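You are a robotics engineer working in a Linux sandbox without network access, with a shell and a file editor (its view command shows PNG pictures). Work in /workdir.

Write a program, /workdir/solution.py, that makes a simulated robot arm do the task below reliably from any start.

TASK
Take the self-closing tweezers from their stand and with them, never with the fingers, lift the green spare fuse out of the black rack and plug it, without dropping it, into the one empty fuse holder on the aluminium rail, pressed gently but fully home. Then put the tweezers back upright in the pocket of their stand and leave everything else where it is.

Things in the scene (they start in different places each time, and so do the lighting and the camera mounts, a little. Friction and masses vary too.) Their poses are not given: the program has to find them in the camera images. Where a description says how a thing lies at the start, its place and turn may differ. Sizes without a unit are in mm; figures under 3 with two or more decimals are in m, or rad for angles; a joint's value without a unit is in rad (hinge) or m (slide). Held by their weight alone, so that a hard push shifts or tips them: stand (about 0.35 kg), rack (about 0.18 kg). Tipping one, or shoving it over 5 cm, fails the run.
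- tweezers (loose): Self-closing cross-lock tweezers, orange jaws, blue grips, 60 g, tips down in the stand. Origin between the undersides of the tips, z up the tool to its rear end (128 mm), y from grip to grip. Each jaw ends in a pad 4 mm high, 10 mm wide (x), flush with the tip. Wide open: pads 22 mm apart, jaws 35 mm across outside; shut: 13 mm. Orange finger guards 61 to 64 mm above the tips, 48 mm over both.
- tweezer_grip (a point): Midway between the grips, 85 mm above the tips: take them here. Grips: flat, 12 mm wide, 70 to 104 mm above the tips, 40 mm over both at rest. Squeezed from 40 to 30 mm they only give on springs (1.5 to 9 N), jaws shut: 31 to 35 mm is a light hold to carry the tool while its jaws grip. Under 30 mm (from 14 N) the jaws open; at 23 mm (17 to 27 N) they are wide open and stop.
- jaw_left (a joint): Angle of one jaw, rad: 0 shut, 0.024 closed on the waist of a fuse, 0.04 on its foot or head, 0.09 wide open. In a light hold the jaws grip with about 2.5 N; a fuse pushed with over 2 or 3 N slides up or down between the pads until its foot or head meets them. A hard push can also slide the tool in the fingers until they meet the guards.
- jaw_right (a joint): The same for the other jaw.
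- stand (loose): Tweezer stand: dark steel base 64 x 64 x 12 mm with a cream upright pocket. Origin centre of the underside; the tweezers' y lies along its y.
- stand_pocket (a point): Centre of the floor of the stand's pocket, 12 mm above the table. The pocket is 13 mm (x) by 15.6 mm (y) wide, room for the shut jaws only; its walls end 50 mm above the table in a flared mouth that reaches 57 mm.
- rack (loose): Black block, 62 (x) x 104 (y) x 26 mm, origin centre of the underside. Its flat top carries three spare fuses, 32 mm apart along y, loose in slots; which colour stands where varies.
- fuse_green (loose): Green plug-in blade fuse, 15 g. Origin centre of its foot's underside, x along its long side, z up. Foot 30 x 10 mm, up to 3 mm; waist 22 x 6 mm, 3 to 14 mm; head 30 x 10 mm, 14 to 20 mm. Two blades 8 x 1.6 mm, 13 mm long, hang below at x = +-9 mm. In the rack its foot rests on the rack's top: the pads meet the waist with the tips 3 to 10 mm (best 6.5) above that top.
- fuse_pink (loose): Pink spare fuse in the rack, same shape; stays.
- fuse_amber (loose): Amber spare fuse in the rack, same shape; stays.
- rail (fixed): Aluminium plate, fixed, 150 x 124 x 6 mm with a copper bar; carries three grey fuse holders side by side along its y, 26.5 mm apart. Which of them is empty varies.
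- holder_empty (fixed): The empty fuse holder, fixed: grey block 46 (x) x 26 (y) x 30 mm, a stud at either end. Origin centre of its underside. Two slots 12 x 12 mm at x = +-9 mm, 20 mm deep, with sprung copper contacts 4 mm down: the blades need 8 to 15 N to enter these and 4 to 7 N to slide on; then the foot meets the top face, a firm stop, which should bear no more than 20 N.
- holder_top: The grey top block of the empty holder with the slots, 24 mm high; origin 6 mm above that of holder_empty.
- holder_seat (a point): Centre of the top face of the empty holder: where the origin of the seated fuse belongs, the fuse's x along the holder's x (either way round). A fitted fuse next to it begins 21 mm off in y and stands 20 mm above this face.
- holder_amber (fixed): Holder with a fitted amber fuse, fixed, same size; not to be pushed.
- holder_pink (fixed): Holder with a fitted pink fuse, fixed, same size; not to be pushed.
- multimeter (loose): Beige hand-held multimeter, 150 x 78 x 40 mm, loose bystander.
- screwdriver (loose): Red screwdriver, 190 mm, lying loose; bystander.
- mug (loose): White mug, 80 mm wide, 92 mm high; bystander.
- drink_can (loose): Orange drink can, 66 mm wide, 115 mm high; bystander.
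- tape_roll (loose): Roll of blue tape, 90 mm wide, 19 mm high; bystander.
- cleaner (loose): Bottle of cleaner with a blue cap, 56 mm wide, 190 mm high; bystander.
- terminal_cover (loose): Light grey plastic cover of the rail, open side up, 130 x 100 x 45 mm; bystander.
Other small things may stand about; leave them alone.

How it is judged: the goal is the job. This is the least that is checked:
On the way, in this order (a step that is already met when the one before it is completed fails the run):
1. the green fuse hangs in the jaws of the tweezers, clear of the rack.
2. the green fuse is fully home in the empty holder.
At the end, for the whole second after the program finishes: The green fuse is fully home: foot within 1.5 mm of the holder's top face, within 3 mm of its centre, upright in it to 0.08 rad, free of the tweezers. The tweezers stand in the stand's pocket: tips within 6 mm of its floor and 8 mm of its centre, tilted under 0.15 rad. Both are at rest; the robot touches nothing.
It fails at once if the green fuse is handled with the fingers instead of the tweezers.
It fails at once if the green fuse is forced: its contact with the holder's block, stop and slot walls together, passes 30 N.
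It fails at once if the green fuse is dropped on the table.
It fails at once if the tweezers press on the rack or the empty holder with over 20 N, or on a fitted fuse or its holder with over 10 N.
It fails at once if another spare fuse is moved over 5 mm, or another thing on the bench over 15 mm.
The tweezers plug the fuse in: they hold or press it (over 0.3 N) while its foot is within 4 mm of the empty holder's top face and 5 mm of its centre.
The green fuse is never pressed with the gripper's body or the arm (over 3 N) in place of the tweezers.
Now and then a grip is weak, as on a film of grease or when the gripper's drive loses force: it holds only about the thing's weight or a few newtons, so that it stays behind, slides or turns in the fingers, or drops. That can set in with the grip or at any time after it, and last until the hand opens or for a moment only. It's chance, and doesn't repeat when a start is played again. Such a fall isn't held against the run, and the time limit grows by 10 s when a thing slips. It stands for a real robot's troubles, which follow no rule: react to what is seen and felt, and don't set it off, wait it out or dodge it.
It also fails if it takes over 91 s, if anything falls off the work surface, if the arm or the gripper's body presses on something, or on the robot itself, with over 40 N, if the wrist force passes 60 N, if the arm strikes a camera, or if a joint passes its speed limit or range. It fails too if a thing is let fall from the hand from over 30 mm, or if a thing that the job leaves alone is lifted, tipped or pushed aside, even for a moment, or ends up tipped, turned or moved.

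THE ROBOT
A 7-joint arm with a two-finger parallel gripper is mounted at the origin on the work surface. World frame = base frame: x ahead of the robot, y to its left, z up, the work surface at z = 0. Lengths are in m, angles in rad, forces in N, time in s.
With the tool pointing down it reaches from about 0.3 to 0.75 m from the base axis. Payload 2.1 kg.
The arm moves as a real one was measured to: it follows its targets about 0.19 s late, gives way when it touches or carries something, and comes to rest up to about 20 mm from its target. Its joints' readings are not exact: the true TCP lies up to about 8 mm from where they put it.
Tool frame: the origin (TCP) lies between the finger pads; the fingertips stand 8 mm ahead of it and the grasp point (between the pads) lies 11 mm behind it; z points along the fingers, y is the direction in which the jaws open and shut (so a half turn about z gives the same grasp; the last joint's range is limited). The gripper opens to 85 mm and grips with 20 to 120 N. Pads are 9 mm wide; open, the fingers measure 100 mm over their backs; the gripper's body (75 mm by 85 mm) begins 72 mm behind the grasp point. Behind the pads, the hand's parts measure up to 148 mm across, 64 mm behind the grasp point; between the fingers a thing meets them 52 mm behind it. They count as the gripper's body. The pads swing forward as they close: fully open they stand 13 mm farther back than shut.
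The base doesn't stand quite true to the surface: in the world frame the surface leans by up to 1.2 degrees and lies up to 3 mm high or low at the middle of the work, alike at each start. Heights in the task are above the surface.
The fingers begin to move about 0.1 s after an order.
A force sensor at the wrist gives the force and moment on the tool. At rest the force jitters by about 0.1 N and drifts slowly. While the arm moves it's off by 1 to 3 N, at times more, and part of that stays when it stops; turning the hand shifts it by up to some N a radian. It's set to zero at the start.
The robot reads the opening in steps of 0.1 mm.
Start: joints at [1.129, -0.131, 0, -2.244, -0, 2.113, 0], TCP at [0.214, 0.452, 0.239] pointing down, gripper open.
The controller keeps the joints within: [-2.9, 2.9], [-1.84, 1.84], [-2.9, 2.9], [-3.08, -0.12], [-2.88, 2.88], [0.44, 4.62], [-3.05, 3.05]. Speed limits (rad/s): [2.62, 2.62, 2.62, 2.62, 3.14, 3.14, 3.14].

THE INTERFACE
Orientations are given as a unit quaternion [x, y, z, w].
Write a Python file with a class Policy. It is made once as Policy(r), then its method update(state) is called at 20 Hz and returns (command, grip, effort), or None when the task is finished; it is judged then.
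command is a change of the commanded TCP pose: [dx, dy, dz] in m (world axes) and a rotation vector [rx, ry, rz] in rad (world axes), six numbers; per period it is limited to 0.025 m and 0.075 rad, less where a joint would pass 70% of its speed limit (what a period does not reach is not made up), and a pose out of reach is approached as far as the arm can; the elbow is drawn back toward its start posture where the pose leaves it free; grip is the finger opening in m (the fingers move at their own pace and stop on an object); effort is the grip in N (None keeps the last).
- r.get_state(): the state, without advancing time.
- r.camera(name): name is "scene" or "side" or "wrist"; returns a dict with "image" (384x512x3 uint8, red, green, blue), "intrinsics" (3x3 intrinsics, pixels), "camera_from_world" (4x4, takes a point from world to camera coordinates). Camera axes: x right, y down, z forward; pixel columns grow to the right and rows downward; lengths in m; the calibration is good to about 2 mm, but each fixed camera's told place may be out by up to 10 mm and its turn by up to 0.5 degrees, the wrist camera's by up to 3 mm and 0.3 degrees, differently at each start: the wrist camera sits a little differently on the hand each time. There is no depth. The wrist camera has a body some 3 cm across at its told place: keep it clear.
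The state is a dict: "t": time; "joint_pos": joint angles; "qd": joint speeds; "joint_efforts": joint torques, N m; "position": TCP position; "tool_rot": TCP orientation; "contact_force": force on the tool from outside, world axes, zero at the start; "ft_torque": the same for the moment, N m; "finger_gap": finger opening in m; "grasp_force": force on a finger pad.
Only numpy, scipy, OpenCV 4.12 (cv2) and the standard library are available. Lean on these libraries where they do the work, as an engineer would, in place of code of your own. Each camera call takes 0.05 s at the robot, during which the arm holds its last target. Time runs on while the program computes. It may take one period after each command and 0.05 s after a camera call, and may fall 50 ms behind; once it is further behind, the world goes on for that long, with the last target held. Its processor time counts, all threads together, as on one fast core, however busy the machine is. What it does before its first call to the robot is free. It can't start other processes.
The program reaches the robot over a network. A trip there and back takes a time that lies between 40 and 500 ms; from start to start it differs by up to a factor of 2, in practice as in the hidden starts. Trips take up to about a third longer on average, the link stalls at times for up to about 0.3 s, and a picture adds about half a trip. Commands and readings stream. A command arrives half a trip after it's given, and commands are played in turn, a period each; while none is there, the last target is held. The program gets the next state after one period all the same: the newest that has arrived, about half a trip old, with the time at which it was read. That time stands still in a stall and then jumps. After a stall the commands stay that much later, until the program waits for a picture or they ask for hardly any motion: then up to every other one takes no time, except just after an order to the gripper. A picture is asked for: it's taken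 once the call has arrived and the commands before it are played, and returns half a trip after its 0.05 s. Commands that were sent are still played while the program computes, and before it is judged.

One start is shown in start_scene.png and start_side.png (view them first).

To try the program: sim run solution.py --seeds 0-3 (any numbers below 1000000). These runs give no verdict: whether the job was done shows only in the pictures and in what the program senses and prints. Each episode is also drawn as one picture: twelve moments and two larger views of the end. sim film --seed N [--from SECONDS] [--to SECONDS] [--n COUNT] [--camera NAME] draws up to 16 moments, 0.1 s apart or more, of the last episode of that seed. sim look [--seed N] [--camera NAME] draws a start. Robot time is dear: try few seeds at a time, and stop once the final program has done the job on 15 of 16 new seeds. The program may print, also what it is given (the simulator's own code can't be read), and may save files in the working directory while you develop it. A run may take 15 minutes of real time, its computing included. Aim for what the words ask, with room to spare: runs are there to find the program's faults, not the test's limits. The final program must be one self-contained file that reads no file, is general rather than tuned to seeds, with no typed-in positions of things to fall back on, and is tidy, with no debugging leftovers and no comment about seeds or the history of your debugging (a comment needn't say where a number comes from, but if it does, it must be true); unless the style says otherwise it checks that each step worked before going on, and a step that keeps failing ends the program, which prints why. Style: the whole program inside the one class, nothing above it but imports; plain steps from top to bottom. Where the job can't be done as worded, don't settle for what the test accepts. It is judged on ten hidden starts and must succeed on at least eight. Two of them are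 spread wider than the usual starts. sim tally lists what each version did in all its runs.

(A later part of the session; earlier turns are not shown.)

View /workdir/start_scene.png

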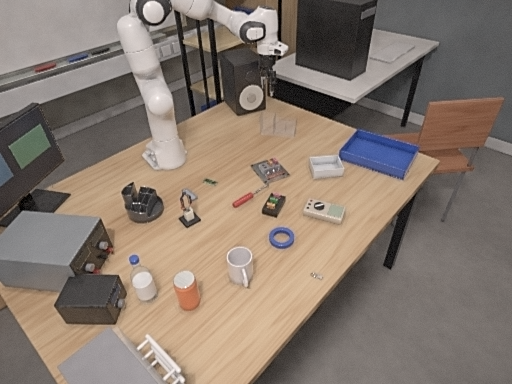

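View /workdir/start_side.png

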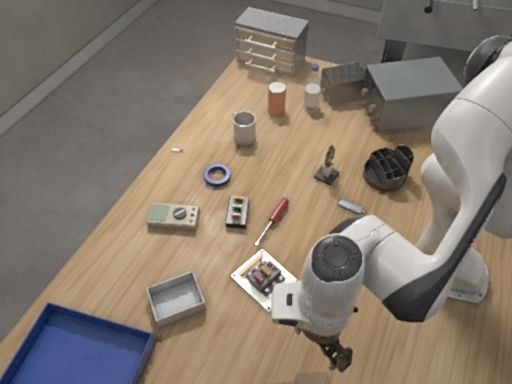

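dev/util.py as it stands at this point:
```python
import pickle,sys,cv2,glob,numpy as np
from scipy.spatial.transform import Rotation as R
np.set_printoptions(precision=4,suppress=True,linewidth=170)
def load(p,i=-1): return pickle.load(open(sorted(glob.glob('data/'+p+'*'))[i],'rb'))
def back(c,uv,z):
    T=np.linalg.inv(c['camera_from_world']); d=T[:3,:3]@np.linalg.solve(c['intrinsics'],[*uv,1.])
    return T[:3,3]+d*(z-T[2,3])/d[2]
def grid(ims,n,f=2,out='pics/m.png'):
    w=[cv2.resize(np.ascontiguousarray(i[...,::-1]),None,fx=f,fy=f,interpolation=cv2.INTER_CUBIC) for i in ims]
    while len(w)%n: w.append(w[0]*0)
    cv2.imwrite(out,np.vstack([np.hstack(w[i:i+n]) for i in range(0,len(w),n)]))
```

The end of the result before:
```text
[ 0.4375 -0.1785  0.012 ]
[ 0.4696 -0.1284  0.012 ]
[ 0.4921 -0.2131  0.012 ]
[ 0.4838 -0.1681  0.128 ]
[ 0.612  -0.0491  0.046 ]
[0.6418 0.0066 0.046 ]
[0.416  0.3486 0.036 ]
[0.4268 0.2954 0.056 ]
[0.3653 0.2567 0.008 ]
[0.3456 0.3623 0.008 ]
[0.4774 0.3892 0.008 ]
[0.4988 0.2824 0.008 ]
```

```bash
cd /workdir; cat > dev/base.txt <<'E'
import numpy as np, pickle, time, os
from scipy.spatial.transform import Rotation as R
class Policy:
    def __init__(s,r):
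        s.r=r; s.g=s.run(); s.log=[]; s.pics=[]; s.grip=.085; s.p=None; s.tag=''
        np.set_printoptions(precision=4,suppress=True,linewidth=150)
    def update(s,st):
        if s.p is None: s.p=np.array(st['position']); s.q=R.from_quat(st['tool_rot'])
        s.st=st; st=dict(st,cp=s.p.copy(),cq=s.q.as_quat(),tag=s.tag,grip=s.grip); s.log.append(st)
        c=next(s.g,None)
        if c is None:
            pickle.dump((s.log,s.pics),open('data/%s_%d.pkl'%(s.name,int(time.time()*1000)),'wb')); return None
        s.p=s.p+c[:3]; s.q=R.from_rotvec(c[3:])*s.q
        return c,s.grip,50
    def snap(s,n='wrist'):
        c=s.r.camera(n); st=s.r.get_state(); s.pics.append((n,c,st))
    def wait(s,n):
        for k in range(n): yield np.zeros(6)
    def go(s,tgt,q2,N=30,w=12):
        d=np.array(tgt)-s.p; wv=(q2*s.q.inv()).as_rotvec()
        u=np.linspace(0,1,N+1); u=np.diff(u**3*(10-15*u+6*u*u))
        for k in u: yield np.r_[d*k,wv*k]
        yield from s.wait(w)
    def servo(s,tgt,q2,n=30):
        for k in range(n):
            yield np.r_[(tgt-s.st['position'])*.08,(q2*R.from_quat(s.st['tool_rot']).inv()).as_rotvec()*.08]
    def down(s,yaw): return R.from_euler('z',yaw)*R.from_euler('x',np.pi)
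E
cat dev/base.txt - > dev/probe2.py <<'E'
    name='p2'
    def run(s):
        s.snap()
        for c,yaw in (([.416,.3486],11),([.612,-.049],-28),([.481,-.171],-32.6)):
            q=s.down(np.radians(yaw))
            for z in ((.13,.07) if yaw!=-32.6 else (.2,.16)):
                off=q.apply([0.04 if z<.1 else 0,0,0])
                yield from s.go(np.r_[c,z]+off,q,40 if z in(.13,.2) else 20); s.snap()
            if yaw==-32.6: break
            yield from s.go(np.r_[c,.2],q,20,0)
        c=np.array([.481,-.171,0])
        q2=q*R.from_euler('y',.6)
        yield from s.go(c+[0,0,.16]+q.apply([-.05,0,0]),q2,30); s.snap()
        yield from s.go(c+[0,0,.18],q,30)
        P=c+[0,0,.18]
        s.tag='servo'
        yield from s.servo(P,q,50); s.snap()
        for ax in range(3):
            s.tag='ramp%d'%ax
            for sg,n in ((1,20),(-1,40),(1,20)):
                for k in range(n): yield np.eye(6)[ax]*sg*.0006
            s.snap()
        for amp in (.002,.004):
            s.tag='dith%g'%amp
            yield from s.go(P+[.004,.004,.004],q,10,10)
            yield from s.go(P,q,10,10)
            d=np.r_[amp*np.ones(3),amp*4*np.array([1,-1,1])]
            yield d
            for k in range(15):
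                yield -2*d
                yield 2*d
            yield -d
            yield from s.wait(10)
        s.tag=''
E
time sim run dev/probe2.py --seeds 0; python3 -c "
import sys;sys.path.insert(0,'dev')
from util import *
log,p=load('p2')
grid([c['image'] for n,c,s in p[1:5]],2)
grid([c['image'] for n,c,s in p[5:9]],2,out='pics/m2.png')
for s in log[::2]:
  if s['tag']: print(s['tag'],round(s['t'],2),((s['cp']-[.481,-.171,.18])*1e3).round(1),((s['position']-[.481,-.171,.18])*1e3).round(1),((R.from_quat(s['tool_rot'])*R.from_quat(s['cq']).inv()).as_rotvec()*1e3).round(0),s['contact_force'].round(1))
"
```

View /workdir/pics/m.png

View /workdir/pics/m2.png

```text
seed 0: ran (46.11 s)
  peaks (forces smoothed over 0.04 s; joint_speed as a share of its limit): {'wrist_N': 1.42, 'joint_speed': 0.46}
seed 0 drawn, picture: /workdir/pics/film_2_0.png
1 run
servo 20.64 [0.1 0.3 0.6] [-0.8 -1.7 -3.8] [-26. -19. -20.] [ 4.  -6.7 -0.1]
servo 20.74 [0.3 0.5 1.2] [-0.8 -1.6 -3.8] [-29. -22. -23.] [ 3.8 -6.5 -0.1]
servo 20.84 [0.4 0.8 1.8] [-1.  -1.4 -3.7] [-31. -23. -25.] [ 3.8 -6.6  0.1]
servo 20.93 [0.5 1.  2.4] [-1.1 -0.9 -3.2] [-32. -24. -26.] [ 3.2 -6.6 -0.7]
servo 21.04 [0.7 1.1 2.8] [-1.2 -0.3 -2.2] [-31. -24. -25.] [ 3.4 -6.4 -0. ]
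servo 21.14 [0.9 1.1 3.2] [-1.1  0.2 -1.2] [-30. -23. -24.] [ 3.7 -6.   0.1]
servo 21.24 [1.1 1.1 3.3] [-1.   0.6 -0.4] [-29. -23. -23.] [ 4.  -6.3  0.3]
servo 21.34 [1.2 1.  3.4] [-0.7  0.9  0.2] [-28. -22. -21.] [ 3.7 -6.2  0.2]
servo 21.44 [1.3 0.8 3.3] [-0.4  1.1  0.5] [-27. -21. -20.] [ 3.6 -5.9  0.1]
servo 21.54 [1.4 0.7 3.2] [-0.1  1.1  0.5] [-26. -20. -19.] [ 3.5 -5.9 -0.1]
servo 21.64 [1.4 0.5 3.1] [0.  0.8 0.5] [-25. -19. -18.] [ 3.8 -5.8 -0.4]
servo 21.74 [1.4 0.4 3.1] [0.1 0.5 0.4] [-24. -18. -17.] [ 3.8 -6.  -0.3]
servo 21.84 [1.4 0.3 3. ] [0.2 0.1 0.2] [-24. -17. -17.] [ 4.1 -5.9  0. ]
servo 21.94 [1.3 0.3 3. ] [ 0.2 -0.2  0.1] [-23. -17. -16.] [ 3.9 -5.9  0.1]
servo 22.04 [1.3 0.4 3. ] [ 0.3 -0.3 -0. ] [-23. -16. -16.] [ 3.7 -6.   0. ]
servo 22.13 [1.3 0.4 3. ] [ 0.3 -0.3 -0.1] [-23. -16. -16.] [ 3.7 -6.1 -0. ]
servo 22.15 [1.2 0.5 3. ] [ 0.3 -0.3 -0.1] [-23. -16. -16.] [ 3.6 -6.  -0.2]
servo 22.15 [1.2 0.5 3. ] [ 0.3 -0.3 -0.1] [-23. -16. -16.] [ 3.6 -6.  -0.2]
servo 22.44 [1.1 0.5 3. ] [ 0.3 -0.2 -0.1] [-22. -15. -16.] [ 3.7 -6.  -0.1]
servo 22.54 [1.1 0.6 3. ] [ 0.3 -0.2 -0.1] [-22. -15. -15.] [ 3.8 -6.1 -0. ]
servo 22.64 [1.  0.6 3. ] [ 0.3 -0.2 -0.1] [-22. -15. -15.] [ 3.7 -6.1 -0. ]
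servo 22.73 [1.  0.7 3.1] [ 0.3 -0.2 -0.1] [-22. -15. -15.] [ 3.7 -5.9 -0. ]
servo 22.84 [1.  0.7 3.1] [ 0.3 -0.2 -0.1] [-22. -14. -15.] [ 3.8 -6.  -0. ]
servo 22.94 [0.9 0.7 3.1] [ 0.3 -0.2 -0.1] [-22. -14. -15.] [ 3.8 -5.9 -0. ]
servo 23.03 [0.9 0.7 3.1] [ 0.3 -0.1 -0.1] [-22. -14. -15.] [ 3.7 -6.   0. ]
ramp0 23.51 [2.1 0.7 3.1] [ 0.3 -0.1 -0.1] [-22. -14. -15.] [ 3.8 -6.  -0. ]
ramp0 23.61 [3.3 0.7 3.1] [ 0.3 -0.1 -0.1] [-22. -14. -15.] [ 3.7 -6.  -0. ]
ramp0 23.71 [4.5 0.7 3.1] [ 0.4 -0.  -0.1] [-22. -14. -14.] [ 3.5 -6.2  0.1]
ramp0 23.81 [5.7 0.7 3.1] [0.6 0.2 0.1] [-22. -14. -14.] [ 3.9 -6.1 -0.1]
ramp0 23.91 [6.9 0.7 3.1] [1.4 0.3 0.3] [-22. -15. -14.] [ 3.8 -6.3 -0.2]
ramp0 24.0 [8.1 0.7 3.1] [2.4 0.4 0.5] [-22. -16. -13.] [ 3.4 -6.3 -0.3]
ramp0 24.06 [9.3 0.7 3.1] [3.1 0.4 0.5] [-22. -16. -13.] [ 3.6 -6.1 -0.7]
ramp0 24.06 [10.5  0.7  3.1] [3.1 0.4 0.5] [-22. -16. -13.] [ 3.6 -6.1 -0.7]
ramp0 24.31 [11.7  0.7  3.1] [6.3 0.2 0.3] [-22. -17. -11.] [ 3.9 -6.6  0.1]
ramp0 24.41 [12.9  0.7  3.1] [7.1 0.1 0.1] [-22. -17. -11.] [ 3.7 -6.4  0.2]
ramp0 24.51 [11.7  0.7  3.1] [ 7.5  0.1 -0.1] [-22. -17. -11.] [ 3.4 -6.5  0.1]
ramp0 24.61 [10.5  0.7  3.1] [ 8.1 -0.   0. ] [-22. -17. -11.] [ 3.8 -6.   0.3]
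ramp0 24.71 [9.3 0.7 3.1] [9.1 0.  0.2] [-22. -17. -10.] [ 3.1 -6.2  0. ]
ramp0 24.81 [8.1 0.7 3.1] [10.2  0.   0.3] [-22. -18. -10.] [ 3.2 -5.9  0. ]
ramp0 24.9 [6.9 0.7 3.1] [10.8  0.   0.2] [-22. -17.  -9.] [ 3.6 -6.1 -0. ]
ramp0 25.01 [5.7 0.7 3.1] [10.7 -0.1 -0. ] [-22. -17. -10.] [ 3.4 -6.4 -0.1]
ramp0 25.11 [4.5 0.7 3.1] [10.4 -0.4 -0.1] [-22. -16. -10.] [ 3.7 -6.2 -0.4]
ramp0 25.21 [3.3 0.7 3.1] [10.  -0.8 -0.1] [-22. -15. -11.] [ 3.7 -6.3 -0. ]
ramp0 25.31 [2.1 0.7 3.1] [ 9.7 -1.1 -0.2] [-21. -15. -12.] [ 3.6 -6.2  0.1]
ramp0 25.4 [0.9 0.7 3.1] [ 9.4 -1.4 -0.3] [-21. -14. -13.] [ 3.8 -6.2 -0. ]
ramp0 25.51 [-0.3  0.7  3.1] [ 9.1 -1.6 -0.3] [-21. -14. -13.] [ 3.8 -6.4  0.1]
ramp0 25.6 [-1.5  0.7  3.1] [ 8.9 -1.9 -0.4] [-21. -13. -14.] [ 3.9 -6.5 -0.1]
ramp0 25.71 [-2.7  0.7  3.1] [ 8.5 -2.2 -0.4] [-21. -12. -15.] [ 3.5 -6.2  0.2]
ramp0 25.81 [-3.9  0.7  3.1] [ 8.2 -2.5 -0.5] [-20. -12. -16.] [ 3.6 -6.2  0.3]
ramp0 25.91 [-5.1  0.7  3.1] [ 7.9 -2.7 -0.6] [-20. -11. -16.] [ 3.8 -6.2  0.3]
ramp0 26.01 [-6.3  0.7  3.1] [ 7.4 -2.9 -1. ] [-20. -10. -17.] [ 3.6 -6.3  0.5]
ramp0 26.11 [-7.5  0.7  3.1] [ 6.6 -3.1 -1.7] [-19.  -9. -17.] [ 4.1 -6.5  0.4]
ramp0 26.21 [-8.7  0.7  3.1] [ 5.8 -3.2 -2.3] [-19.  -7. -17.] [ 3.6 -6.6 -0.5]
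ramp0 26.3 [-9.9  0.7  3.1] [ 5.  -3.3 -2.9] [-18.  -6. -17.] [ 3.8 -6.2 -0.6]
ramp0 26.41 [-11.1   0.7   3.1] [ 3.9 -3.4 -3.4] [-18.  -5. -17.] [ 3.8 -6.6 -0.2]
ramp0 26.5 [-9.9  0.7  3.1] [ 2.9 -3.5 -3.5] [-18.  -4. -17.] [ 3.6 -6.3  0.1]
ramp0 26.61 [-8.7  0.7  3.1] [ 1.6 -3.5 -3.4] [-17.  -4. -17.] [ 3.6 -6.3  0.1]
ramp0 26.69 [-7.5  0.7  3.1] [ 0.6 -3.4 -3.3] [-17.  -4. -17.] [ 3.6 -6.  -0.3]
ramp0 26.81 [-6.3  0.7  3.1] [-0.9 -3.3 -3.1] [-17.  -4. -17.] [ 3.5 -6.5 -0.3]
ramp0 26.91 [-5.1  0.7  3.1] [-1.7 -3.3 -2.9] [-17.  -4. -17.] [ 3.5 -6.2 -0.3]
ramp0 26.92 [-3.9  0.7  3.1] [-1.7 -3.3 -2.9] [-17.  -4. -17.] [ 3.6 -6.4 -0.3]
ramp0 26.92 [-2.7  0.7  3.1] [-1.7 -3.3 -2.9] [-17.  -4. -17.] [ 3.6 -6.4 -0.3]
ramp0 27.19 [-1.5  0.7  3.1] [-1.3 -2.3 -2.8] [-17.  -4. -15.] [ 3.6 -6.2  0.1]
ramp0 27.31 [-0.3  0.7  3.1] [-1.2 -1.8 -2.8] [-17.  -4. -14.] [ 4.1 -6.2 -0.6]
ramp0 27.41 [0.9 0.7 3.1] [-1.  -1.5 -2.8] [-17.  -4. -14.] [ 4.  -6.3 -0.2]
ramp1 27.91 [0.9 1.9 3.1] [-0.2 -0.1 -2.5] [-17.  -4. -10.] [ 3.8 -6.3 -0.2]
ramp1 28.01 [0.9 3.1 3.1] [-0.1 -0.1 -2.4] [-17.  -5. -10.] [ 3.4 -6.3 -0.1]
ramp1 28.11 [0.9 4.3 3.1] [ 0.   0.1 -2.4] [-17.  -5. -10.] [ 3.5 -6.3 -0.1]
ramp1 28.21 [0.9 5.5 3.1] [ 0.2  0.7 -2.4] [-17.  -5.  -9.] [ 3.3 -5.9 -0.2]
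ramp1 28.31 [0.9 6.7 3.1] [ 0.6  1.6 -2.4] [-17.  -5.  -7.] [ 3.5 -6.1 -0.1]
ramp1 28.41 [0.9 7.9 3.1] [ 0.9  2.6 -2.4] [-17.  -5.  -6.] [ 3.7 -6.5  0.1]
ramp1 28.42 [0.9 9.1 3.1] [ 0.9  2.7 -2.4] [-17.  -5.  -6.] [ 3.4 -6.2  0.3]
ramp1 28.42 [ 0.9 10.3  3.1] [ 0.9  2.7 -2.4] [-17.  -5.  -6.] [ 3.4 -6.2  0.3]
ramp1 28.71 [ 0.9 11.5  3.1] [ 1.8  5.1 -2.4] [-16.  -5.  -2.] [ 4.  -5.8 -0.1]
ramp1 28.81 [ 0.9 12.7  3.1] [ 1.8  5.3 -2.4] [-16.  -5.  -1.] [ 3.9 -5.8 -0. ]
ramp1 28.91 [ 0.9 11.5  3.1] [ 1.9  5.4 -2.4] [-16.  -5.  -1.] [ 3.8 -6.  -0. ]
ramp1 29.01 [ 0.9 10.3  3.1] [ 2.1  6.  -2.4] [-16.  -5.  -0.] [ 4.  -6.2  0.2]
ramp1 29.11 [0.9 9.1 3.1] [ 2.4  6.8 -2.4] [-15.  -6.   1.] [ 3.8 -6.3  0.1]
ramp1 29.21 [0.9 7.9 3.1] [ 2.7  7.8 -2.4] [-15.  -6.   2.] [ 3.7 -6.7 -0.1]
ramp1 29.3 [0.9 6.7 3.1] [ 2.9  8.4 -2.4] [-15.  -6.   4.] [ 3.7 -6.2 -0.2]
ramp1 29.4 [0.9 5.5 3.1] [ 2.9  8.4 -2.4] [-15.  -6.   4.] [ 3.8 -6.2 -0.2]
ramp1 29.51 [0.9 4.3 3.1] [ 2.9  8.4 -2.4] [-15.  -6.   4.] [ 3.7 -6.1 -0.3]
ramp1 29.59 [0.9 3.1 3.1] [ 2.9  8.3 -2.4] [-15.  -6.   3.] [ 3.5 -6.1 -0.3]
ramp1 29.71 [0.9 1.9 3.1] [ 2.7  7.8 -2.4] [-15.  -6.   2.] [ 4.  -6.1 -0.6]
ramp1 29.81 [0.9 0.7 3.1] [ 2.4  7.  -2.4] [-15.  -6.   1.] [ 3.7 -5.5 -0.1]
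ramp1 29.91 [ 0.9 -0.5  3.1] [ 2.1  6.1 -2.4] [-15.  -6.  -1.] [ 3.9 -5.8 -0.5]
ramp1 30.01 [ 0.9 -1.7  3.1] [ 1.8  5.2 -2.4] [-15.  -6.  -3.] [ 3.9 -6.  -0.3]
ramp1 30.11 [ 0.9 -2.9  3.1] [ 1.5  4.3 -2.4] [-15.  -6.  -5.] [ 3.6 -6.4  0.1]
ramp1 30.15 [ 0.9 -4.1  3.1] [ 1.4  4.  -2.4] [-15.  -6.  -6.] [ 3.6 -6.2  0.2]
ramp1 30.15 [ 0.9 -5.3  3.1] [ 1.4  4.  -2.4] [-15.  -6.  -6.] [ 3.6 -6.2  0.2]
ramp1 30.41 [ 0.9 -6.5  3.1] [ 0.8  1.8 -2.2] [-15.  -6. -10.] [ 4.3 -6.2 -0.2]
ramp1 30.51 [ 0.9 -7.7  3.1] [ 0.7  0.8 -2. ] [-15.  -7. -12.] [ 3.8 -6.1 -0.2]
ramp1 30.61 [ 0.9 -8.9  3.1] [ 0.7 -0.1 -1.7] [-15.  -7. -14.] [ 3.9 -6.3 -0.1]
ramp1 30.71 [  0.9 -10.1   3.1] [ 0.6 -1.1 -1.4] [-16.  -8. -15.] [ 3.5 -6.   0.2]
ramp1 30.81 [  0.9 -11.3   3.1] [ 0.5 -2.2 -1.2] [-16.  -8. -16.] [ 3.6 -6.   0.2]
ramp1 30.89 [  0.9 -10.1   3.1] [ 0.4 -3.2 -1. ] [-16.  -9. -16.] [ 3.4 -6.3  0.2]
ramp1 31.01 [ 0.9 -8.9  3.1] [ 0.3 -4.5 -0.7] [-16.  -9. -16.] [ 3.7 -6.1 -0.1]
ramp1 31.11 [ 0.9 -7.7  3.1] [ 0.1 -5.7 -0.5] [-16. -10. -16.] [ 3.6 -6.3 -0.2]
ramp1 31.21 [ 0.9 -6.5  3.1] [-0.  -6.8 -0.2] [-16. -10. -16.] [ 3.9 -6.1  0. ]
ramp1 31.31 [ 0.9 -5.3  3.1] [-0.1 -7.6 -0. ] [-17. -11. -16.] [ 4.2 -6.2 -0.4]
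ramp1 31.39 [ 0.9 -4.1  3.1] [-0.1 -7.7 -0. ] [-17. -11. -16.] [ 3.9 -6.1 -0.1]
ramp1 31.51 [ 0.9 -2.9  3.1] [-0.1 -7.7 -0. ] [-17. -11. -16.] [ 3.9 -6.2 -0.1]
ramp1 31.61 [ 0.9 -1.7  3.1] [-0.1 -7.7 -0. ] [-17. -11. -16.] [ 4.  -6.  -0.1]
ramp1 31.71 [ 0.9 -0.5  3.1] [-0.1 -7.7 -0. ] [-17. -11. -16.] [ 3.9 -6.1 -0.2]
ramp1 31.8 [0.9 0.7 3.1] [-0.1 -7.6 -0. ] [-17. -11. -16.] [ 4.  -6.3 -0.1]
ramp2 32.35 [0.9 0.7 4.3] [ 1.3 -3.9 -0. ] [-17. -11.  -9.] [ 3.5 -6.  -0.1]
ramp2 32.44 [0.9 0.7 5.5] [ 1.3 -3.8 -0. ] [-17. -11.  -8.] [ 3.7 -6.   0. ]
ramp2 32.54 [0.9 0.7 6.7] [ 1.3 -3.8 -0. ] [-17. -11.  -8.] [ 3.7 -6.   0. ]
ramp2 32.65 [0.9 0.7 7.9] [ 1.3 -3.8 -0. ] [-17. -11.  -8.] [ 3.7 -6.2  0. ]
ramp2 32.75 [0.9 0.7 9.1] [ 1.3 -3.8 -0. ] [-17. -11.  -8.] [ 3.8 -6.1  0.1]
ramp2 32.85 [ 0.9  0.7 10.3] [ 1.4 -3.8  0.1] [-17. -11.  -8.] [ 3.4 -6.2 -0.1]
ramp2 32.94 [ 0.9  0.7 11.5] [ 1.7 -3.9  0.4] [-17. -12.  -8.] [ 3.4 -6.3 -0.1]
ramp2 33.05 [ 0.9  0.7 12.7] [ 2.2 -4.1  1.1] [-17. -12.  -8.] [ 3.7 -6.   0.2]
ramp2 33.15 [ 0.9  0.7 13.9] [ 2.5 -4.2  1.9] [-17. -12.  -8.] [ 4.2 -5.9 -0.2]
ramp2 33.25 [ 0.9  0.7 15.1] [ 2.9 -4.3  2.8] [-17. -12.  -8.] [ 4.2 -6.1 -0.1]
ramp2 33.35 [ 0.9  0.7 13.9] [ 3.2 -4.5  3.7] [-17. -11.  -8.] [ 4.4 -6.3 -0. ]
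ramp2 33.45 [ 0.9  0.7 12.7] [ 3.4 -4.6  4.6] [-17. -11.  -8.] [ 3.8 -5.8 -0.1]
ramp2 33.55 [ 0.9  0.7 11.5] [ 3.7 -4.6  5.3] [-17. -11.  -8.] [ 3.7 -6.1 -0.1]
ramp2 33.65 [ 0.9  0.7 10.3] [ 3.7 -4.6  5.4] [-17. -11.  -8.] [ 3.8 -6.  -0.2]
ramp2 33.75 [0.9 0.7 9.1] [ 3.7 -4.6  5.4] [-17. -11.  -8.] [ 3.8 -6.1 -0.4]
ramp2 33.85 [0.9 0.7 7.9] [ 3.7 -4.6  5.4] [-17. -11.  -8.] [ 3.7 -6.1 -0.3]
ramp2 33.95 [0.9 0.7 6.7] [ 3.7 -4.6  5.4] [-17. -11.  -8.] [ 3.7 -6.1 -0.1]
ramp2 34.04 [0.9 0.7 5.5] [ 3.7 -4.6  5.4] [-17. -11.  -8.] [ 3.8 -6.2 -0.1]
ramp2 34.15 [0.9 0.7 4.3] [ 3.7 -4.6  5.4] [-17. -11.  -8.] [ 3.8 -6.1 -0.2]
ramp2 34.25 [0.9 0.7 3.1] [ 3.7 -4.6  5.4] [-17. -11.  -8.] [ 3.7 -6.2 -0.1]
ramp2 34.35 [0.9 0.7 1.9] [ 3.5 -4.6  5.2] [-17. -11.  -8.] [ 4.1 -6.3 -0.1]
ramp2 34.45 [0.9 0.7 0.7] [ 3.1 -4.4  4.6] [-16. -10.  -8.] [ 3.6 -6.4 -0. ]
ramp2 34.55 [ 0.9  0.7 -0.5] [ 2.6 -4.2  3.6] [-16.  -8.  -8.] [ 3.3 -6.1  0.5]
ramp2 34.65 [ 0.9  0.7 -1.7] [ 2.  -4.   2.5] [-15.  -6.  -8.] [ 3.8 -6.   0.4]
ramp2 34.75 [ 0.9  0.7 -2.9] [ 1.5 -3.8  1.3] [-14.  -3.  -8.] [ 4.  -6.1  0.4]
ramp2 34.85 [ 0.9  0.7 -4.1] [ 1.  -3.7  0.2] [-13.  -1.  -8.] [ 3.8 -5.8 -0. ]
ramp2 34.95 [ 0.9  0.7 -5.3] [ 0.6 -3.5 -0.9] [-13.   1.  -8.] [ 4.  -6.4 -0.1]
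ramp2 35.05 [ 0.9  0.7 -6.5] [ 0.1 -3.4 -1.9] [-12.   3.  -8.] [ 3.9 -6.2 -0.3]
ramp2 35.15 [ 0.9  0.7 -7.7] [-0.3 -3.2 -2.9] [-11.   5.  -8.] [ 4.1 -6.7 -0.3]
ramp2 35.25 [ 0.9  0.7 -8.9] [-0.8 -3.  -4. ] [-10.   7.  -8.] [ 3.5 -6.6  0.3]
ramp2 35.35 [ 0.9  0.7 -7.7] [-1.3 -2.9 -5. ] [-10.   9.  -8.] [ 3.9 -6.3  0.4]
ramp2 35.45 [ 0.9  0.7 -6.5] [-1.6 -2.8 -6.1] [-9. 10. -8.] [ 3.5 -6.5 -0.1]
ramp2 35.54 [ 0.9  0.7 -5.3] [-1.7 -2.7 -6.8] [-9. 11. -8.] [ 3.7 -6.6 -0.1]
ramp2 35.65 [ 0.9  0.7 -4.1] [-1.7 -2.7 -6.9] [-9. 11. -8.] [ 3.7 -6.5 -0.1]
ramp2 35.75 [ 0.9  0.7 -2.9] [-1.8 -2.7 -6.9] [-9. 11. -8.] [ 3.6 -6.4 -0.2]
ramp2 35.85 [ 0.9  0.7 -1.7] [-1.7 -2.7 -6.9] [-9. 11. -8.] [ 3.6 -6.4  0. ]
ramp2 35.95 [ 0.9  0.7 -0.5] [-1.8 -2.7 -6.9] [-9. 11. -8.] [ 3.6 -6.4  0.1]
ramp2 36.05 [0.9 0.7 0.7] [-1.8 -2.7 -6.9] [-9. 11. -8.] [ 3.6 -6.5  0.1]
ramp2 36.15 [0.9 0.7 1.9] [-1.8 -2.7 -6.9] [-9. 11. -8.] [ 3.5 -6.4  0.2]
ramp2 36.23 [0.9 0.7 3.1] [-1.7 -2.7 -6.9] [-9. 11. -8.] [ 3.7 -6.4  0.1]
dith0.002 36.56 [1.  0.9 3.1] [-0.8 -3.  -5.3] [-9.  9. -7.] [ 4.  -6.4 -0.1]
dith0.002 36.67 [1.9 1.8 3.4] [-0.6 -3.1 -4.8] [-3. 12. -3.] [ 3.5 -6.1 -0.2]
dith0.002 36.77 [3.  3.  3.7] [-0.6 -3.1 -4.6] [ 5. 17.  2.] [ 3.4 -6.2 -0.1]
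dith0.002 36.87 [3.8 3.8 3.9] [-0.4 -2.8 -4.5] [11. 21.  7.] [ 3.4 -6.4 -0. ]
dith0.002 36.96 [4. 4. 4.] [ 0.1 -2.  -4.1] [12. 21. 10.] [ 3.8 -6.1 -0.1]
dith0.002 37.07 [4. 4. 4.] [ 1.7 -0.7 -3.1] [10. 17. 13.] [ 3.9 -6.6 -0.2]
dith0.002 37.17 [4. 4. 4.] [ 3.1  0.5 -2.3] [ 9. 13. 15.] [ 3.7 -6.3 -0.1]
dith0.002 37.26 [4. 4. 4.] [ 3.6  1.1 -1.9] [ 8. 12. 15.] [ 3.8 -6.5  0.4]
dith0.002 37.37 [4. 4. 4.] [ 3.8  1.2 -1.8] [ 8. 12. 15.] [ 3.7 -6.6  0.1]
dith0.002 37.47 [4. 4. 4.] [ 3.8  1.2 -1.8] [ 8. 12. 15.] [ 3.8 -6.5 -0. ]
dith0.002 37.57 [3.8 3.8 3.8] [ 3.8  1.2 -1.7] [ 8. 12. 15.] [ 3.8 -6.6 -0.1]
dith0.002 37.67 [2.7 2.7 2.7] [ 3.8  1.2 -1.7] [ 8. 11. 15.] [ 3.8 -6.7  0. ]
dith0.002 37.77 [1.3 1.3 1.3] [ 3.8  1.2 -1.7] [ 8. 11. 15.] [ 3.6 -6.7 -0. ]
dith0.002 37.87 [0.2 0.2 0.2] [ 3.8  1.2 -1.7] [ 8. 11. 15.] [ 3.6 -6.6  0.1]
dith0.002 37.97 [0. 0. 0.] [ 3.9  1.2 -1.7] [ 8. 11. 15.] [ 3.7 -6.5  0. ]
dith0.002 38.07 [0. 0. 0.] [ 3.9  1.2 -2. ] [ 8. 11. 15.] [ 3.7 -6.2  0. ]
dith0.002 38.17 [0. 0. 0.] [ 3.6  1.3 -2.6] [ 8. 11. 15.] [ 3.6 -6.5  0.1]
dith0.002 38.27 [0. 0. 0.] [ 3.3  1.4 -3. ] [ 8. 11. 15.] [ 4.1 -6.5 -0.3]
dith0.002 38.37 [0. 0. 0.] [ 3.2  1.4 -3.2] [ 8. 11. 15.] [ 4.3 -6.5  0. ]
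dith0.002 38.47 [0. 0. 0.] [ 3.2  1.4 -3.2] [ 8. 11. 15.] [ 4.2 -6.5  0. ]
dith0.002 38.57 [-2. -2. -2.] [ 3.2  1.4 -3.2] [16.  3. 23.] [ 4.2 -6.4 -0. ]
dith0.002 38.67 [-2. -2. -2.] [ 3.3  1.4 -3.2] [16.  3. 23.] [ 4.  -6.3 -0.2]
dith0.002 38.77 [-2. -2. -2.] [ 3.4  1.3 -3.2] [16.  2. 23.] [ 4.2 -6.5 -0. ]
dith0.002 38.87 [-2. -2. -2.] [ 3.4  1.3 -3.2] [16.  2. 22.] [ 3.8 -6.3 -0. ]
dith0.002 38.96 [-2. -2. -2.] [ 3.4  1.3 -3.3] [16.  2. 22.] [ 4.4 -6.1  0.1]
dith0.002 39.07 [-2. -2. -2.] [ 3.4  1.3 -3.3] [16.  2. 21.] [ 3.7 -6.  -0.1]
dith0.002 39.16 [-2. -2. -2.] [ 3.3  1.3 -3.4] [16.  2. 21.] [ 3.9 -5.9  0. ]
dith0.002 39.27 [-2. -2. -2.] [ 3.3  1.3 -3.4] [16.  2. 20.] [ 3.6 -6.  -0.4]
dith0.002 39.37 [-2. -2. -2.] [ 3.3  1.3 -3.5] [16.  2. 20.] [ 3.6 -6.  -0.1]
dith0.002 39.47 [-2. -2. -2.] [ 3.3  1.3 -3.5] [16.  2. 20.] [ 3.4 -6.  -0.1]
dith0.002 39.57 [-2. -2. -2.] [ 3.3  1.3 -3.6] [16.  2. 20.] [ 3.6 -5.9 -0.3]
dith0.002 39.67 [-2. -2. -2.] [ 3.2  1.3 -3.6] [16.  2. 20.] [ 3.6 -5.9 -0. ]
dith0.002 39.76 [-2. -2. -2.] [ 3.3  1.2 -3.6] [15.  2. 19.] [ 3.8 -6.2  0.3]
dith0.002 39.87 [-2. -2. -2.] [ 3.3  1.3 -3.7] [16.  2. 19.] [ 3.9 -6.   0.1]
dith0.002 39.97 [-2. -2. -2.] [ 3.2  1.3 -3.7] [15.  2. 19.] [ 3.9 -6.  -0.1]
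dith0.002 40.07 [0. 0. 0.] [ 3.2  1.3 -3.8] [ 7. 10. 11.] [ 3.8 -5.9 -0.3]
dith0.002 40.17 [0. 0. 0.] [ 3.2  1.3 -3.8] [ 7. 10. 11.] [ 4.  -5.8 -0.1]
dith0.002 40.27 [0. 0. 0.] [ 3.3  1.2 -3.8] [ 7.  9. 11.] [ 3.6 -6.  -0.1]
dith0.002 40.37 [0. 0. 0.] [ 3.3  1.2 -3.8] [ 7.  9. 11.] [ 3.8 -6.  -0.1]
dith0.002 40.47 [0. 0. 0.] [ 3.3  1.2 -3.8] [ 7.  9. 11.] [ 3.9 -5.9 -0.1]
dith0.002 40.57 [0. 0. 0.] [ 3.3  1.2 -3.8] [ 7.  9. 11.] [ 3.8 -6.  -0.1]
dith0.004 40.67 [0.2 0.2 0.2] [ 3.3  1.2 -3.8] [ 7.  9. 11.] [ 3.8 -5.9 -0.1]
dith0.004 40.77 [1.3 1.3 1.3] [ 3.3  1.2 -3.8] [ 7.  9. 11.] [ 3.7 -5.9  0. ]
dith0.004 40.87 [2.7 2.7 2.7] [ 3.3  1.2 -3.8] [ 7.  9. 11.] [ 3.7 -5.7 -0.1]
dith0.004 40.97 [3.8 3.8 3.8] [ 3.3  1.2 -3.8] [ 7.  9. 11.] [ 3.7 -5.8 -0. ]
dith0.004 41.07 [4. 4. 4.] [ 3.3  1.2 -3.8] [ 7.  9. 11.] [ 3.7 -5.9  0. ]
dith0.004 41.17 [4. 4. 4.] [ 3.3  1.2 -3.6] [ 7.  9. 11.] [ 3.8 -5.9 -0.2]
dith0.004 41.27 [4. 4. 4.] [ 3.4  1.2 -3.2] [ 7.  8. 11.] [ 4.  -6.1 -0.1]
dith0.004 41.37 [4. 4. 4.] [ 3.5  1.1 -2.9] [ 7.  8. 11.] [ 3.9 -6.  -0.3]
dith0.004 41.47 [4. 4. 4.] [ 3.6  1.1 -2.7] [ 7.  7. 11.] [ 4.  -6.  -0.1]
dith0.004 41.57 [4. 4. 4.] [ 3.6  1.1 -2.6] [ 7.  7. 11.] [ 3.9 -6.  -0.1]
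dith0.004 41.66 [3.8 3.8 3.8] [ 3.6  1.2 -2.6] [ 7.  7. 11.] [ 3.9 -5.8 -0.2]
dith0.004 41.77 [2.7 2.7 2.7] [ 3.6  1.2 -2.6] [ 7.  7. 11.] [ 3.7 -5.8 -0.1]
dith0.004 41.87 [1.3 1.3 1.3] [ 3.6  1.2 -2.6] [ 7.  7. 11.] [ 3.8 -5.9 -0.1]
dith0.004 41.97 [0.2 0.2 0.2] [ 3.6  1.2 -2.6] [ 7.  7. 11.] [ 3.9 -6.  -0.1]
dith0.004 42.06 [0. 0. 0.] [ 3.6  1.2 -2.6] [ 7.  7. 11.] [ 3.9 -6.  -0.1]
dith0.004 42.17 [0. 0. 0.] [ 3.6  1.2 -2.6] [ 7.  7. 11.] [ 3.9 -6.  -0.2]
dith0.004 42.26 [0. 0. 0.] [ 3.6  1.2 -2.7] [ 7.  7. 11.] [ 3.9 -5.9 -0.1]
dith0.004 42.37 [0. 0. 0.] [ 3.5  1.2 -2.7] [ 7.  8. 11.] [ 3.8 -6.1 -0.1]
dith0.004 42.47 [0. 0. 0.] [ 3.5  1.3 -2.8] [ 7.  8. 11.] [ 3.8 -6.1 -0.2]
dith0.004 42.57 [0. 0. 0.] [ 3.5  1.3 -2.8] [ 7.  8. 11.] [ 3.7 -6.1 -0.2]
dith0.004 42.67 [-4. -4. -4.] [ 3.5  1.3 -2.8] [23. -8. 27.] [ 3.8 -6.2 -0.1]
dith0.004 42.77 [-4. -4. -4.] [ 3.5  1.3 -2.8] [23. -8. 27.] [ 3.9 -6.1 -0.1]
dith0.004 42.87 [-4. -4. -4.] [ 3.5  1.2 -2.8] [23. -9. 26.] [ 4.2 -6.  -0. ]
dith0.004 42.97 [-4. -4. -4.] [ 3.3  1.2 -3. ] [23. -8. 25.] [ 4.  -6.   0.2]
dith0.004 43.07 [-4. -4. -4.] [ 3.2  1.2 -3.1] [23. -8. 24.] [ 4.  -6.2  0.4]
dith0.004 43.17 [-4. -4. -4.] [ 3.1  1.2 -3.2] [22. -8. 23.] [ 4.3 -6.1  0.1]
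dith0.004 43.27 [-4. -4. -4.] [ 3.   1.1 -3.3] [22. -8. 22.] [ 4.1 -6.4  0.3]
dith0.004 43.37 [-4. -4. -4.] [ 2.9  1.1 -3.4] [22. -8. 22.] [ 4.  -5.9 -0. ]
dith0.004 43.46 [-4. -4. -4.] [ 2.9  1.1 -3.5] [22. -8. 21.] [ 3.9 -6.   0.1]
dith0.004 43.57 [-4. -4. -4.] [ 2.8  1.1 -3.6] [22. -8. 21.] [ 4.1 -6.2 -0. ]
dith0.004 43.67 [-4. -4. -4.] [ 2.8  1.1 -3.7] [22. -8. 20.] [ 4.1 -6.6  0.3]
dith0.004 43.77 [-4. -4. -4.] [ 2.7  1.1 -3.8] [22. -8. 20.] [ 3.8 -6.4  0.5]
dith0.004 43.87 [-4. -4. -4.] [ 2.7  1.1 -3.8] [22. -8. 20.] [ 3.8 -6.7  0.2]
dith0.004 43.88 [-4. -4. -4.] [ 2.7  1.1 -3.9] [22. -8. 20.] [ 3.7 -6.5 -0.2]
dith0.004 44.07 [-4. -4. -4.] [ 2.6  1.  -4. ] [22. -8. 19.] [ 4.3 -6.8  0.1]
dith0.004 44.15 [0. 0. 0.] [ 1.8  0.7 -4.6] [ 4. 11.  1.] [ 3.6 -5.9 -0.4]
dith0.004 44.27 [0. 0. 0.] [ 1.8  0.8 -4.6] [ 4. 10.  1.] [ 3.6 -6.2 -0.6]
dith0.004 44.37 [0. 0. 0.] [ 2.   0.7 -4.5] [ 4. 10.  1.] [ 3.3 -6.1 -0.8]
dith0.004 44.47 [0. 0. 0.] [ 2.2  0.7 -4.3] [4. 9. 1.] [ 3.7 -6.  -0.2]
dith0.004 44.57 [0. 0. 0.] [ 2.2  0.7 -4.3] [4. 9. 1.] [ 3.6 -6.  -0.4]
dith0.004 44.67 [0. 0. 0.] [ 2.2  0.7 -4.3] [4. 9. 1.] [ 3.7 -6.1  0. ]

real	0m48.049s
user	0m0.032s
sys	0m0.004s
```

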